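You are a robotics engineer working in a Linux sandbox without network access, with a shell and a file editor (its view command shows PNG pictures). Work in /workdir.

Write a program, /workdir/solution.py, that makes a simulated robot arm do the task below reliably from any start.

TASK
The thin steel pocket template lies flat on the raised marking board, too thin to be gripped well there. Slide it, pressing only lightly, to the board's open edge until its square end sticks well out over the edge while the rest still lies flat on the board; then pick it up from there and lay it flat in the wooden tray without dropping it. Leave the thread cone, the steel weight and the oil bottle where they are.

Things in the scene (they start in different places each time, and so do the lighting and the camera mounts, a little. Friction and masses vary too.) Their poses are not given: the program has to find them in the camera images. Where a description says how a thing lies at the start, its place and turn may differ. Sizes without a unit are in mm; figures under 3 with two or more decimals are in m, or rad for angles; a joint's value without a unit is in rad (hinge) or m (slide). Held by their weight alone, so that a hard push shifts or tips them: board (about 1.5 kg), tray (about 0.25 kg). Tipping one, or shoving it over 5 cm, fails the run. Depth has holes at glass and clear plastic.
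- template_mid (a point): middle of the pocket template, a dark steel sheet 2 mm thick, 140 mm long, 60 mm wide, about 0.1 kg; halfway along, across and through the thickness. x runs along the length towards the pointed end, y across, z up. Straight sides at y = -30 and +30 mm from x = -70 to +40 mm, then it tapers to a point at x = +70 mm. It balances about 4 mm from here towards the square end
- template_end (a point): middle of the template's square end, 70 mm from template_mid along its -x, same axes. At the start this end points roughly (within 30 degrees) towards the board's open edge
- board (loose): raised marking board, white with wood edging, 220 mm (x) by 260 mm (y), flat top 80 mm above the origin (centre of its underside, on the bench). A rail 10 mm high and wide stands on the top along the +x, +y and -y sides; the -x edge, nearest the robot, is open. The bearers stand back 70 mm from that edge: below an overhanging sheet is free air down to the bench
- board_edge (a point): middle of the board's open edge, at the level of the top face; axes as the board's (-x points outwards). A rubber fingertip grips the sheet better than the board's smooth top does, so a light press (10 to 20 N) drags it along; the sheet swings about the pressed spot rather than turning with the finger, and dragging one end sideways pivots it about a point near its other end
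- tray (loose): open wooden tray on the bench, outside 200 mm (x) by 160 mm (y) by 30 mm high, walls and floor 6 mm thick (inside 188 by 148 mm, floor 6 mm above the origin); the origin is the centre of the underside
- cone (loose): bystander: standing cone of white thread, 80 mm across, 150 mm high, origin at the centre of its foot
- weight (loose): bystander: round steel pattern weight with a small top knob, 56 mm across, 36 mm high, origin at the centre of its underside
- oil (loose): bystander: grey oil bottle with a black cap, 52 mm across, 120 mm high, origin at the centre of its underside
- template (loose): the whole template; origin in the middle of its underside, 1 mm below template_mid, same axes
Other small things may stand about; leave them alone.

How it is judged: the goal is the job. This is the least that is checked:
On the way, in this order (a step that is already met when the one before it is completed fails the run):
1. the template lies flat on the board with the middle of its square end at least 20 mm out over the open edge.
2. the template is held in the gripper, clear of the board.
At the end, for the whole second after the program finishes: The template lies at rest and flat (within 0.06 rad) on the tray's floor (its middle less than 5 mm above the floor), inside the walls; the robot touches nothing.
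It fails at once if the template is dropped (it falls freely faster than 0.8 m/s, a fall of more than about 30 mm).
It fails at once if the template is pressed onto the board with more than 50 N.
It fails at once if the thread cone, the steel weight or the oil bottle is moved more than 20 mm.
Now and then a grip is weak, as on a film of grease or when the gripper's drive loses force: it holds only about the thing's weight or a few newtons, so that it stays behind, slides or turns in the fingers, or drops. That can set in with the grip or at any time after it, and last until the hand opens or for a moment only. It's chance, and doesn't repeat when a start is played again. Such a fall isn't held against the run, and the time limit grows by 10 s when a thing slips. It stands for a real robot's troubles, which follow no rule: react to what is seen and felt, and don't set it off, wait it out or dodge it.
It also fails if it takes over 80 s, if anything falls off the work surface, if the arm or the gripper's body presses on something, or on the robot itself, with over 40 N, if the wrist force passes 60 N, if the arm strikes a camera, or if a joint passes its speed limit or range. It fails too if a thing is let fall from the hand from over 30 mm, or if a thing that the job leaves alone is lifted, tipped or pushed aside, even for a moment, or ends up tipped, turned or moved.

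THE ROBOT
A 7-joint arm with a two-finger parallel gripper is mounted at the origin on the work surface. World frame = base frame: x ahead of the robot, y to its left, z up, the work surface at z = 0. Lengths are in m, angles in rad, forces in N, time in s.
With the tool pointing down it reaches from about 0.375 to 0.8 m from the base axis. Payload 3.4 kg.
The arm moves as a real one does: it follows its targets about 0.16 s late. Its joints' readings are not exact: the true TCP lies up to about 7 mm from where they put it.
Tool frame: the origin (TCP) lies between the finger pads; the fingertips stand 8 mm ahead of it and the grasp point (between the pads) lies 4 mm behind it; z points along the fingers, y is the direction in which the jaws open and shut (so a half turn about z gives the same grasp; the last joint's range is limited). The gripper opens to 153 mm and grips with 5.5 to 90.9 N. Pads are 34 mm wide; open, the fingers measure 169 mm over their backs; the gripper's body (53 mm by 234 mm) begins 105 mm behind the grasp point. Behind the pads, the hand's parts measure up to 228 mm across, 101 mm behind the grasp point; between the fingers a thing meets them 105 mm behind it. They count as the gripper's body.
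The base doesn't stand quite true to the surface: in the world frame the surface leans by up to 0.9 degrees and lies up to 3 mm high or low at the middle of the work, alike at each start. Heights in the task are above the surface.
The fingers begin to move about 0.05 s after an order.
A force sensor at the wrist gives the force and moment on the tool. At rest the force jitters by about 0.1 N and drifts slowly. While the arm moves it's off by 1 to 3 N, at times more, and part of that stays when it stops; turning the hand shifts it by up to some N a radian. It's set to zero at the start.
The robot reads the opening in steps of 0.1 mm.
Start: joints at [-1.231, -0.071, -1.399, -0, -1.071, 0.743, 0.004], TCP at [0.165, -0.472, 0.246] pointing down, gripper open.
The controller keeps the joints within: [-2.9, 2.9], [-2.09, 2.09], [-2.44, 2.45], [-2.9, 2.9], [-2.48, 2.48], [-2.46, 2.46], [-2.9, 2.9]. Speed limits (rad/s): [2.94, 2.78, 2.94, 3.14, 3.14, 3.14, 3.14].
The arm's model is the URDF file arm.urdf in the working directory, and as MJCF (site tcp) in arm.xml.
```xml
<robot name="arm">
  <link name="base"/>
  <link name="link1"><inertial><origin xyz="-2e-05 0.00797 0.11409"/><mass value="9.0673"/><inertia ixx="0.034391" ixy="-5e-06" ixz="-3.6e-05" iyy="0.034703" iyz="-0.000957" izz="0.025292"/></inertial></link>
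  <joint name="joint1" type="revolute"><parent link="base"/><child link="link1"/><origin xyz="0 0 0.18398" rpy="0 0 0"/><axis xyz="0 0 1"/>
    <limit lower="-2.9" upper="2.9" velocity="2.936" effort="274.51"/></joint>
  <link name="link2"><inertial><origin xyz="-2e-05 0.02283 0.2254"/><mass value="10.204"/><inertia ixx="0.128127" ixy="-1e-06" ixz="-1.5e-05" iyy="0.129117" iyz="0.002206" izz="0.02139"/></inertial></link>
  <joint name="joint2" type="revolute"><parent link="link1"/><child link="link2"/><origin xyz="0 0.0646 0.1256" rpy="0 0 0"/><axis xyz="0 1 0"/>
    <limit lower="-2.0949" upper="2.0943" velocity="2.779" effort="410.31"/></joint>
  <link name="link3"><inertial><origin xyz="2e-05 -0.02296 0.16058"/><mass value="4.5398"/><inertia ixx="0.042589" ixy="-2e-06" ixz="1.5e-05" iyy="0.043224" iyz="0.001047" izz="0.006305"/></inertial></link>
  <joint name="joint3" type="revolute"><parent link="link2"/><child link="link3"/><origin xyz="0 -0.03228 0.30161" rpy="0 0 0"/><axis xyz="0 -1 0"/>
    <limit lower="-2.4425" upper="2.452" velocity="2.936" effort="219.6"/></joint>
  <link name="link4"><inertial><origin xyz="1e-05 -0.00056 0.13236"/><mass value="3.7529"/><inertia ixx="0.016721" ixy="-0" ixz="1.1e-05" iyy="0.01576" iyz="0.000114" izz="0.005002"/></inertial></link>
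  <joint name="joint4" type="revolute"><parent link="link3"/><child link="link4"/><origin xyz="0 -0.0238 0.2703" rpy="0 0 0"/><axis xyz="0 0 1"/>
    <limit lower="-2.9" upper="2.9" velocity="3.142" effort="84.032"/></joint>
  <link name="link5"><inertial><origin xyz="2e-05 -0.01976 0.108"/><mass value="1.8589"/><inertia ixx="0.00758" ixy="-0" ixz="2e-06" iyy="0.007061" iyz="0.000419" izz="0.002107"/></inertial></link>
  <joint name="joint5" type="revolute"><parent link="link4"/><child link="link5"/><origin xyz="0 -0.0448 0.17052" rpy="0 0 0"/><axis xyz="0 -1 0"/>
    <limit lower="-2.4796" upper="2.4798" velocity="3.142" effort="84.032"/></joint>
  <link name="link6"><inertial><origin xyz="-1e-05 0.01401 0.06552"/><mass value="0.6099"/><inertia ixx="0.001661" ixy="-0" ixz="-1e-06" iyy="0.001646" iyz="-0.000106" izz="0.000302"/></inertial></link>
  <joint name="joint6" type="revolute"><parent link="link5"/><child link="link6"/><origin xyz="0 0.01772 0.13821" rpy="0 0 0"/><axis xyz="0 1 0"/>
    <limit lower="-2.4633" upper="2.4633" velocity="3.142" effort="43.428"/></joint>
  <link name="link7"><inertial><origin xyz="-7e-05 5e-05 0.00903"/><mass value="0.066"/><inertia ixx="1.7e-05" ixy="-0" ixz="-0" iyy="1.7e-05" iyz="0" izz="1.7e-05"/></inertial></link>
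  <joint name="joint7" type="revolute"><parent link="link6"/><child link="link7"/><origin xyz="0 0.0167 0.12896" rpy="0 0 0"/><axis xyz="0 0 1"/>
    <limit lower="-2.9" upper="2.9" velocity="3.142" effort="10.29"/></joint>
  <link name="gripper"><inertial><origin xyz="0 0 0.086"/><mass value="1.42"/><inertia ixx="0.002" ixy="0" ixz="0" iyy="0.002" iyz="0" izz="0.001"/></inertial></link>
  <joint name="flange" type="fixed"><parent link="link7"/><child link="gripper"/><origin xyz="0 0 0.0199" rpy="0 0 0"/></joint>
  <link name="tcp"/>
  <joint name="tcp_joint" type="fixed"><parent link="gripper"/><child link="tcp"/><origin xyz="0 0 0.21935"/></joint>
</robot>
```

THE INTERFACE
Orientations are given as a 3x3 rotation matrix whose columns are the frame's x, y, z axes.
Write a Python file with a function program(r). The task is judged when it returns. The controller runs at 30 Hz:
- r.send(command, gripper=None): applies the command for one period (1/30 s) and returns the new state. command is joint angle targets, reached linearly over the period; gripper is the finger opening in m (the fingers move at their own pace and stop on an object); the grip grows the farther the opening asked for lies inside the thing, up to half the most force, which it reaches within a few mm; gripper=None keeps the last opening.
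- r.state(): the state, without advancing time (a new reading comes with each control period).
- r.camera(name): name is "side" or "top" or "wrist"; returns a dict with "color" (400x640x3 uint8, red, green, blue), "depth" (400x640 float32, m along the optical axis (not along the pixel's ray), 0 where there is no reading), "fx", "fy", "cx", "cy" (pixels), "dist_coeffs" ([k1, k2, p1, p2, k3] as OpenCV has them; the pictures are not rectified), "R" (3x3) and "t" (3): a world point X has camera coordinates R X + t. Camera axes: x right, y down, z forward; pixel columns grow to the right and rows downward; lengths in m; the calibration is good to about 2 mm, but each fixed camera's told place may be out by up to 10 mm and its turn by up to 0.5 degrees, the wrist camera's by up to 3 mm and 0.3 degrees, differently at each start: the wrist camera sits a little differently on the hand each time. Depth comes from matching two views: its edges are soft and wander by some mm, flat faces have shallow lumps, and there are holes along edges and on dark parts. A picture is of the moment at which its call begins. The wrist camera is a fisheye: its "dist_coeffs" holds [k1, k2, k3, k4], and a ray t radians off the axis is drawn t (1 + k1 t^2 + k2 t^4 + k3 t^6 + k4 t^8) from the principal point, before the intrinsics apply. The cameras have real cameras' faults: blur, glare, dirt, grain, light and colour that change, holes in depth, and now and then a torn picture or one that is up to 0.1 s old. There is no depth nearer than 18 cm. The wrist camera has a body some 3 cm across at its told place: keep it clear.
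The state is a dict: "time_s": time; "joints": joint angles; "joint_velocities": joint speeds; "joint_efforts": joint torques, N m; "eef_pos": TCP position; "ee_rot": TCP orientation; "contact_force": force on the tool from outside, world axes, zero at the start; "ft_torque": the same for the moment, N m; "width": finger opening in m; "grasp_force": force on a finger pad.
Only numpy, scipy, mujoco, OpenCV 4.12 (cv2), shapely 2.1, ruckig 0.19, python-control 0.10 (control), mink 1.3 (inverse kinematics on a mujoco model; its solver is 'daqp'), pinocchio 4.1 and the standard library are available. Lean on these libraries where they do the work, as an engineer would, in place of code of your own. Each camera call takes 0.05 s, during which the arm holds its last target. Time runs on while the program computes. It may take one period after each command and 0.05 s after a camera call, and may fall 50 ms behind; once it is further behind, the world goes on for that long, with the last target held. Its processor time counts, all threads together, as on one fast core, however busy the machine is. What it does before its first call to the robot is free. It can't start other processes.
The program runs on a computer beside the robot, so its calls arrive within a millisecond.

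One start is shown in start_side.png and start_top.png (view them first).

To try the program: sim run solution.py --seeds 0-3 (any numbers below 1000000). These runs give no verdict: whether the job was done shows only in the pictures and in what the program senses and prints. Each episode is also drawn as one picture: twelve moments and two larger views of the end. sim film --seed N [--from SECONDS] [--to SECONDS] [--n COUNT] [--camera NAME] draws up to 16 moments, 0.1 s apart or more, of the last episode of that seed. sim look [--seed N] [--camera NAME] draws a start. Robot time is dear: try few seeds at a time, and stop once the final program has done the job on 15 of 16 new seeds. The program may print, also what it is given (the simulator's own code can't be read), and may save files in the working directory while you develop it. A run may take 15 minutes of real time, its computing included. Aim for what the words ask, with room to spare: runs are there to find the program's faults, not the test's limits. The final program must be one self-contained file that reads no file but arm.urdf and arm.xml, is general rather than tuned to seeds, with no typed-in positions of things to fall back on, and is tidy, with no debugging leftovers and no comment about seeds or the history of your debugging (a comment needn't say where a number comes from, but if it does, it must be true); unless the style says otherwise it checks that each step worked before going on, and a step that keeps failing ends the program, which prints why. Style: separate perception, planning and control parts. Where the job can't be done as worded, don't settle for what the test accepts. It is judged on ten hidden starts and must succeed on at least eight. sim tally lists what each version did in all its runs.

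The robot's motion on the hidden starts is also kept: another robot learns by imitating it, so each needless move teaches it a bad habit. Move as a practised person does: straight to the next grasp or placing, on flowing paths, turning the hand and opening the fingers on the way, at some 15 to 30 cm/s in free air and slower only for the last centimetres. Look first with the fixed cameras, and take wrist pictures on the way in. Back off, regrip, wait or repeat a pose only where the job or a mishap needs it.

View /workdir/start_side.png

View /workdir/start_top.png

```bash
cd /workdir; ls -la; cat arm.xml; sim --help; nproc; python -V
```

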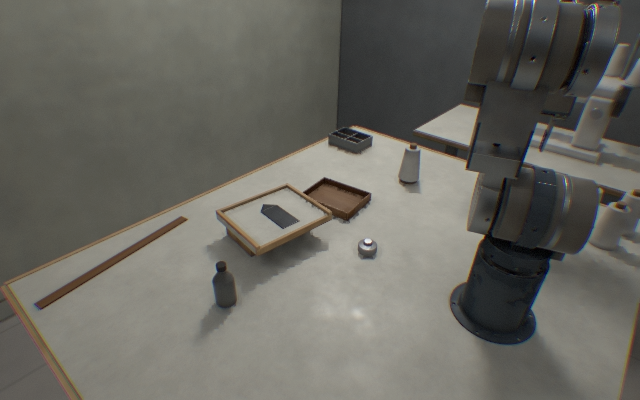

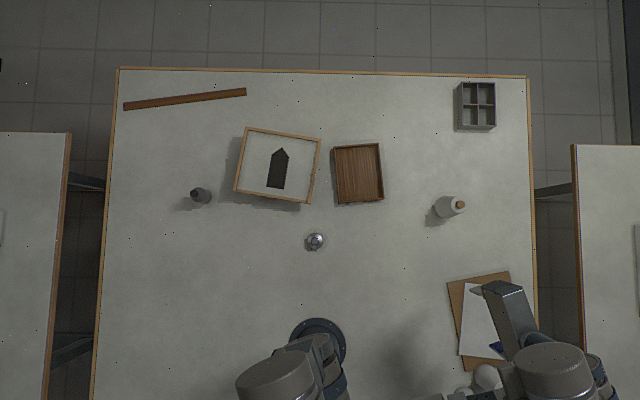

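```text
total 696
drwxr-xr-x  3 agent agent   4096 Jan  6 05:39 .
drwxr-xr-x 23 root  root    4096 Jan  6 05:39 ..
-rw-r--r--  1 agent agent   3488 Jan  1  1970 arm.urdf
-rw-r--r--  1 agent agent   2423 Jan  1  1970 arm.xml
drwxr-xr-x  2 agent agent   4096 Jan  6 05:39 pics
-rw-r--r--  1 agent agent 309149 Jan  1  1970 start_side.png
-rw-r--r--  1 agent agent 378988 Jan  1  1970 start_top.png
<mujoco model="arm">
  <compiler angle="radian" eulerseq="XYZ"/>
  <worldbody>
    <body name="link1" pos="0 0 0.18398" euler="0 0 0">
      <joint name="joint1" axis="0 0 1" range="-2.9 2.9" armature="11.5"/>
      <inertial pos="-2e-05 0.00797 0.11409" mass="9.0673" fullinertia="0.034391 0.034703 0.025292 -5e-06 -3.6e-05 -0.000957"/>
      <body name="link2" pos="0 0.0646 0.1256" euler="0 0 0">
        <joint name="joint2" axis="0 1 0" range="-2.0949 2.0943" armature="19.7"/>
        <inertial pos="-2e-05 0.02283 0.2254" mass="10.204" fullinertia="0.128127 0.129117 0.02139 -1e-06 -1.5e-05 0.002206"/>
        <body name="link3" pos="0 -0.03228 0.30161" euler="0 0 0">
          <joint name="joint3" axis="0 -1 0" range="-2.4425 2.452" armature="10.8"/>
          <inertial pos="2e-05 -0.02296 0.16058" mass="4.5398" fullinertia="0.042589 0.043224 0.006305 -2e-06 1.5e-05 0.001047"/>
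          <body name="link4" pos="0 -0.0238 0.2703" euler="0 0 0">
            <joint name="joint4" axis="0 0 1" range="-2.9 2.9" armature="1.33"/>
            <inertial pos="1e-05 -0.00056 0.13236" mass="3.7529" fullinertia="0.016721 0.01576 0.005002 -0 1.1e-05 0.000114"/>
            <body name="link5" pos="0 -0.0448 0.17052" euler="0 0 0">
              <joint name="joint5" axis="0 -1 0" range="-2.4796 2.4798" armature="0.683"/>
              <inertial pos="2e-05 -0.01976 0.108" mass="1.8589" fullinertia="0.00758 0.007061 0.002107 -0 2e-06 0.000419"/>
              <body name="link6" pos="0 0.01772 0.13821" euler="0 0 0">
                <joint name="joint6" axis="0 1 0" range="-2.4633 2.4633" armature="0.244"/>
                <inertial pos="-1e-05 0.01401 0.06552" mass="0.6099" fullinertia="0.001661 0.001646 0.000302 -0 -1e-06 -0.000106"/>
                <body name="link7" pos="0 0.0167 0.12896" euler="0 0 0">
                  <joint name="joint7" axis="0 0 1" range="-2.9 2.9" armature="0.0309"/>
                  <inertial pos="-7e-05 5e-05 0.00903" mass="0.066" fullinertia="1.7e-05 1.7e-05 1.7e-05 -0 -0 0"/>
                  <body name="gripper" pos="0 0 0.0199" euler="0 0 0">
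                    <inertial pos="0 0 0.086" mass="1.42" diaginertia="0.002 0.002 0.001"/>
                    <site name="tcp" pos="0 0 0.21935"/>
                  </body>
                </body>
              </body>
            </body>
          </body>
        </body>
      </body>
    </body>
  </worldbody>
</mujoco>usage: sim [-h] {run,look,film,tally} ...

positional arguments:
  {run,look,film,tally}

options:
  -h, --help            show this help message and exit
4
Python 3.13.15
```

```bash
cd /workdir; for c in run look film tally; do sim $c --help; done; ls pics; sim tally
```

```bash
cd /workdir; for s in 1 2 3 4 5 6; do sim look --seed $s --camera top; done; sim look --seed 1 --camera wrist; ls pics
```

```text
usage: sim run [-h] [--seeds SEEDS] [--film] program

positional arguments:
  program

options:
  -h, --help     show this help message and exit
  --seeds SEEDS
  --film
usage: sim look [-h] [--seed SEED] [--camera CAMERA]

options:
  -h, --help       show this help message and exit
  --seed SEED
  --camera CAMERA
usage: sim film [-h] [--seed SEED] [--from START] [--to STOP] [--n N]
                [--camera CAMERA]

options:
  -h, --help       show this help message and exit
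  --seed SEED
  --from START
  --to STOP
  --n N
  --camera CAMERA
usage: sim tally [-h] [program]

positional arguments:
  program

options:
  -h, --help  show this help message and exit
no runs yet
```

```text
picture: /workdir/pics/look_1.png
picture: /workdir/pics/look_2.png
picture: /workdir/pics/look_3.png
picture: /workdir/pics/look_4.png
picture: /workdir/pics/look_5.png
picture: /workdir/pics/look_6.png
picture: /workdir/pics/look_7.png
look_1.png
look_2.png
look_3.png
look_4.png
look_5.png
look_6.png
look_7.png
```

```bash
cd /workdir; python -c "
import cv2,numpy as np
im=[cv2.imread(f'pics/look_{i}.png') for i in range(1,8)]
print([i.shape for i in im])
cv2.imwrite('pics/m.png',np.vstack([np.hstack(im[i:i+2]) for i in (0,2,4)]))"
```

View /workdir/pics/m.png

View /workdir/pics/look_7.png

```text
[(400, 640, 3), (400, 640, 3), (400, 640, 3), (400, 640, 3), (400, 640, 3), (400, 640, 3), (400, 640, 3)]
```

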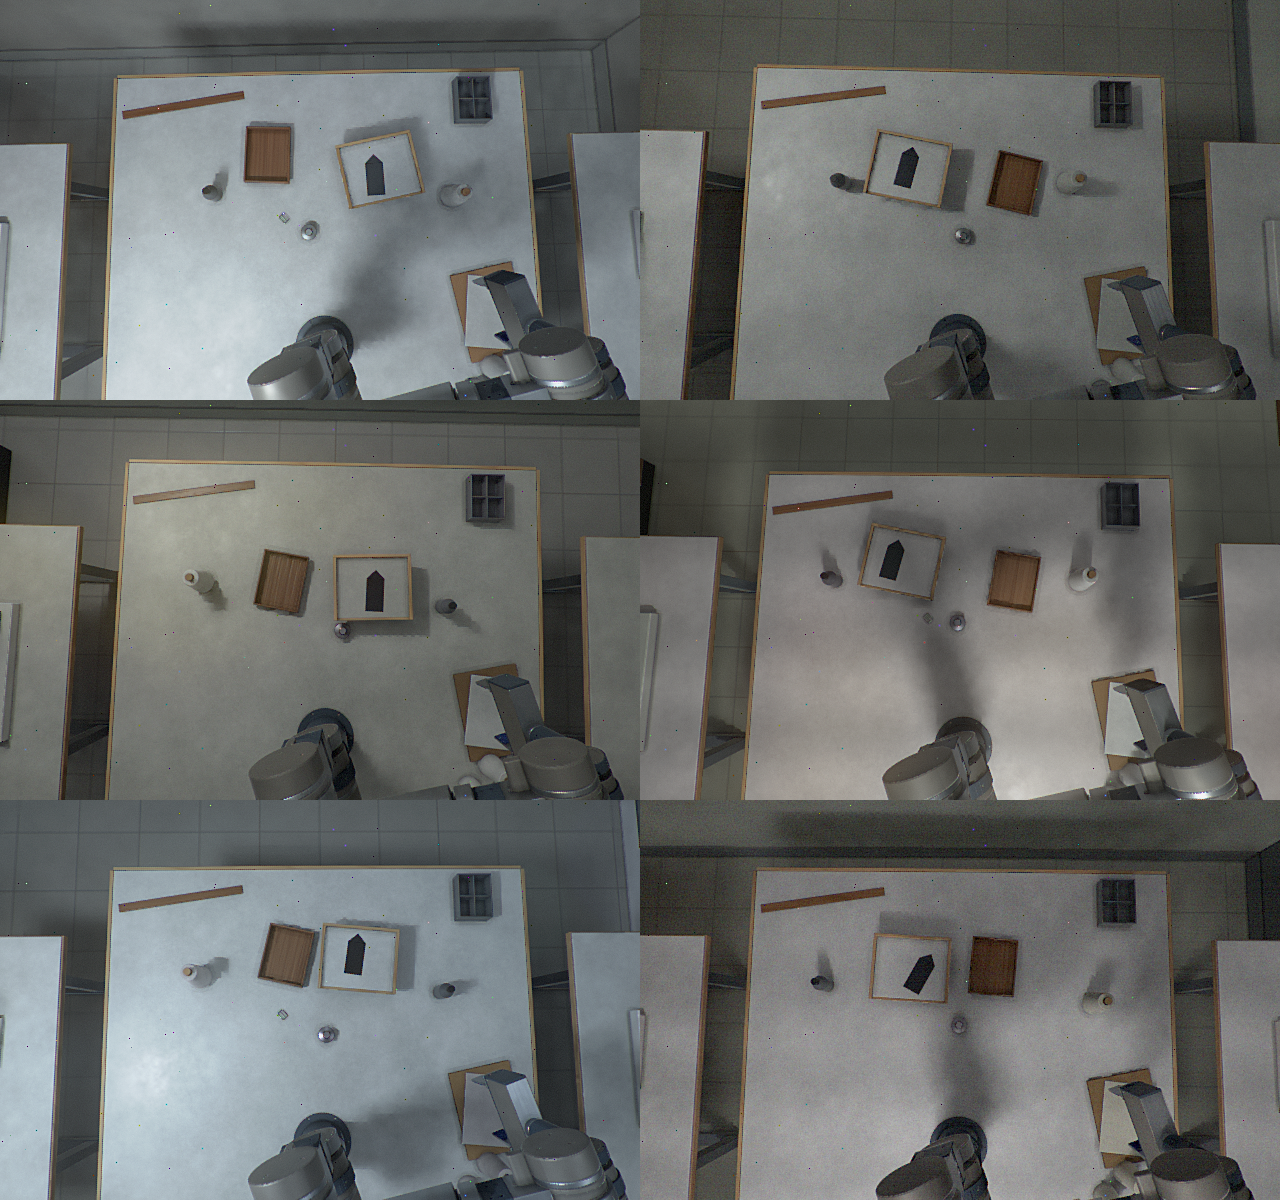

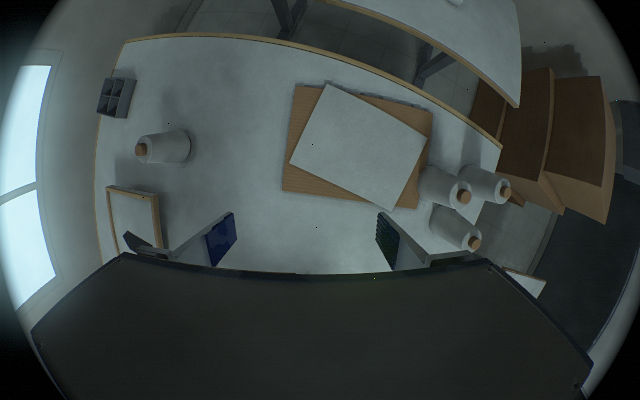

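```bash
cd /workdir; mkdir -p dev data; cat > dev/grab.py <<'E'
import pickle,glob
def program(r):
    d={'state':r.state()}
    for n in ('top','side','wrist'): d[n]=r.camera(n)
    d['top2']=r.camera('top')
    k=len(glob.glob('/workdir/data/start_*.pkl'))
    import hashlib
    h=hashlib.md5(d['top']['R'].tobytes()).hexdigest()[:6]
    pickle.dump(d,open(f'data/start_{h}.pkl','wb')); print(h)
E
time sim run dev/grab.py --seeds 0-9; ls data pics
```

```text
seed 0: ran (1.5 s)
  peaks (forces smoothed over 0.04 s; joint_speed as a share of its limit): {'wrist_N': 0.02, 'joint_speed': 0.0}
  printed:
    7d5fc0
seed 1: ran (1.5 s)
  peaks (forces smoothed over 0.04 s; joint_speed as a share of its limit): {'wrist_N': 0.02, 'joint_speed': 0.0}
  printed:
    6a78e9
seed 2: ran (1.5 s)
  peaks (forces smoothed over 0.04 s; joint_speed as a share of its limit): {'wrist_N': 0.02, 'joint_speed': 0.0}
  printed:
    373ff8
seed 3: ran (1.5 s)
  peaks (forces smoothed over 0.04 s; joint_speed as a share of its limit): {'wrist_N': 0.02, 'joint_speed': 0.0}
  printed:
    3cb871
seed 4: ran (1.5 s)
  peaks (forces smoothed over 0.04 s; joint_speed as a share of its limit): {'wrist_N': 0.02, 'joint_speed': 0.0}
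  printed:
    371c7e
seed 5: ran (1.5 s)
  peaks (forces smoothed over 0.04 s; joint_speed as a share of its limit): {'wrist_N': 0.02, 'joint_speed': 0.0}
  printed:
    14d8c0
seed 6: ran (1.5 s)
  peaks (forces smoothed over 0.04 s; joint_speed as a share of its limit): {'wrist_N': 0.02, 'joint_speed': 0.0}
  printed:
    d9aa1c
seed 7: ran (1.5 s)
  peaks (forces smoothed over 0.04 s; joint_speed as a share of its limit): {'wrist_N': 0.02, 'joint_speed': 0.0}
  printed:
    70ac7f
seed 8: ran (1.5 s)
  peaks (forces smoothed over 0.04 s; joint_speed as a share of its limit): {'wrist_N': 0.02, 'joint_speed': 0.0}
  printed:
    ebf616
seed 9: ran (1.5 s)
  peaks (forces smoothed over 0.04 s; joint_speed as a share of its limit): {'wrist_N': 0.02, 'joint_speed': 0.0}
  printed:
    855a96
10 run
data:
start_14d8c0.pkl
start_371c7e.pkl
start_373ff8.pkl
start_3cb871.pkl
start_6a78e9.pkl
start_70ac7f.pkl
start_7d5fc0.pkl
start_855a96.pkl
start_d9aa1c.pkl
start_ebf616.pkl

pics:
look_1.png
look_2.png
look_3.png
look_4.png
look_5.png
look_6.png
look_7.png
m.png

real	0m9.730s
user	0m0.026s
sys	0m0.004s
```

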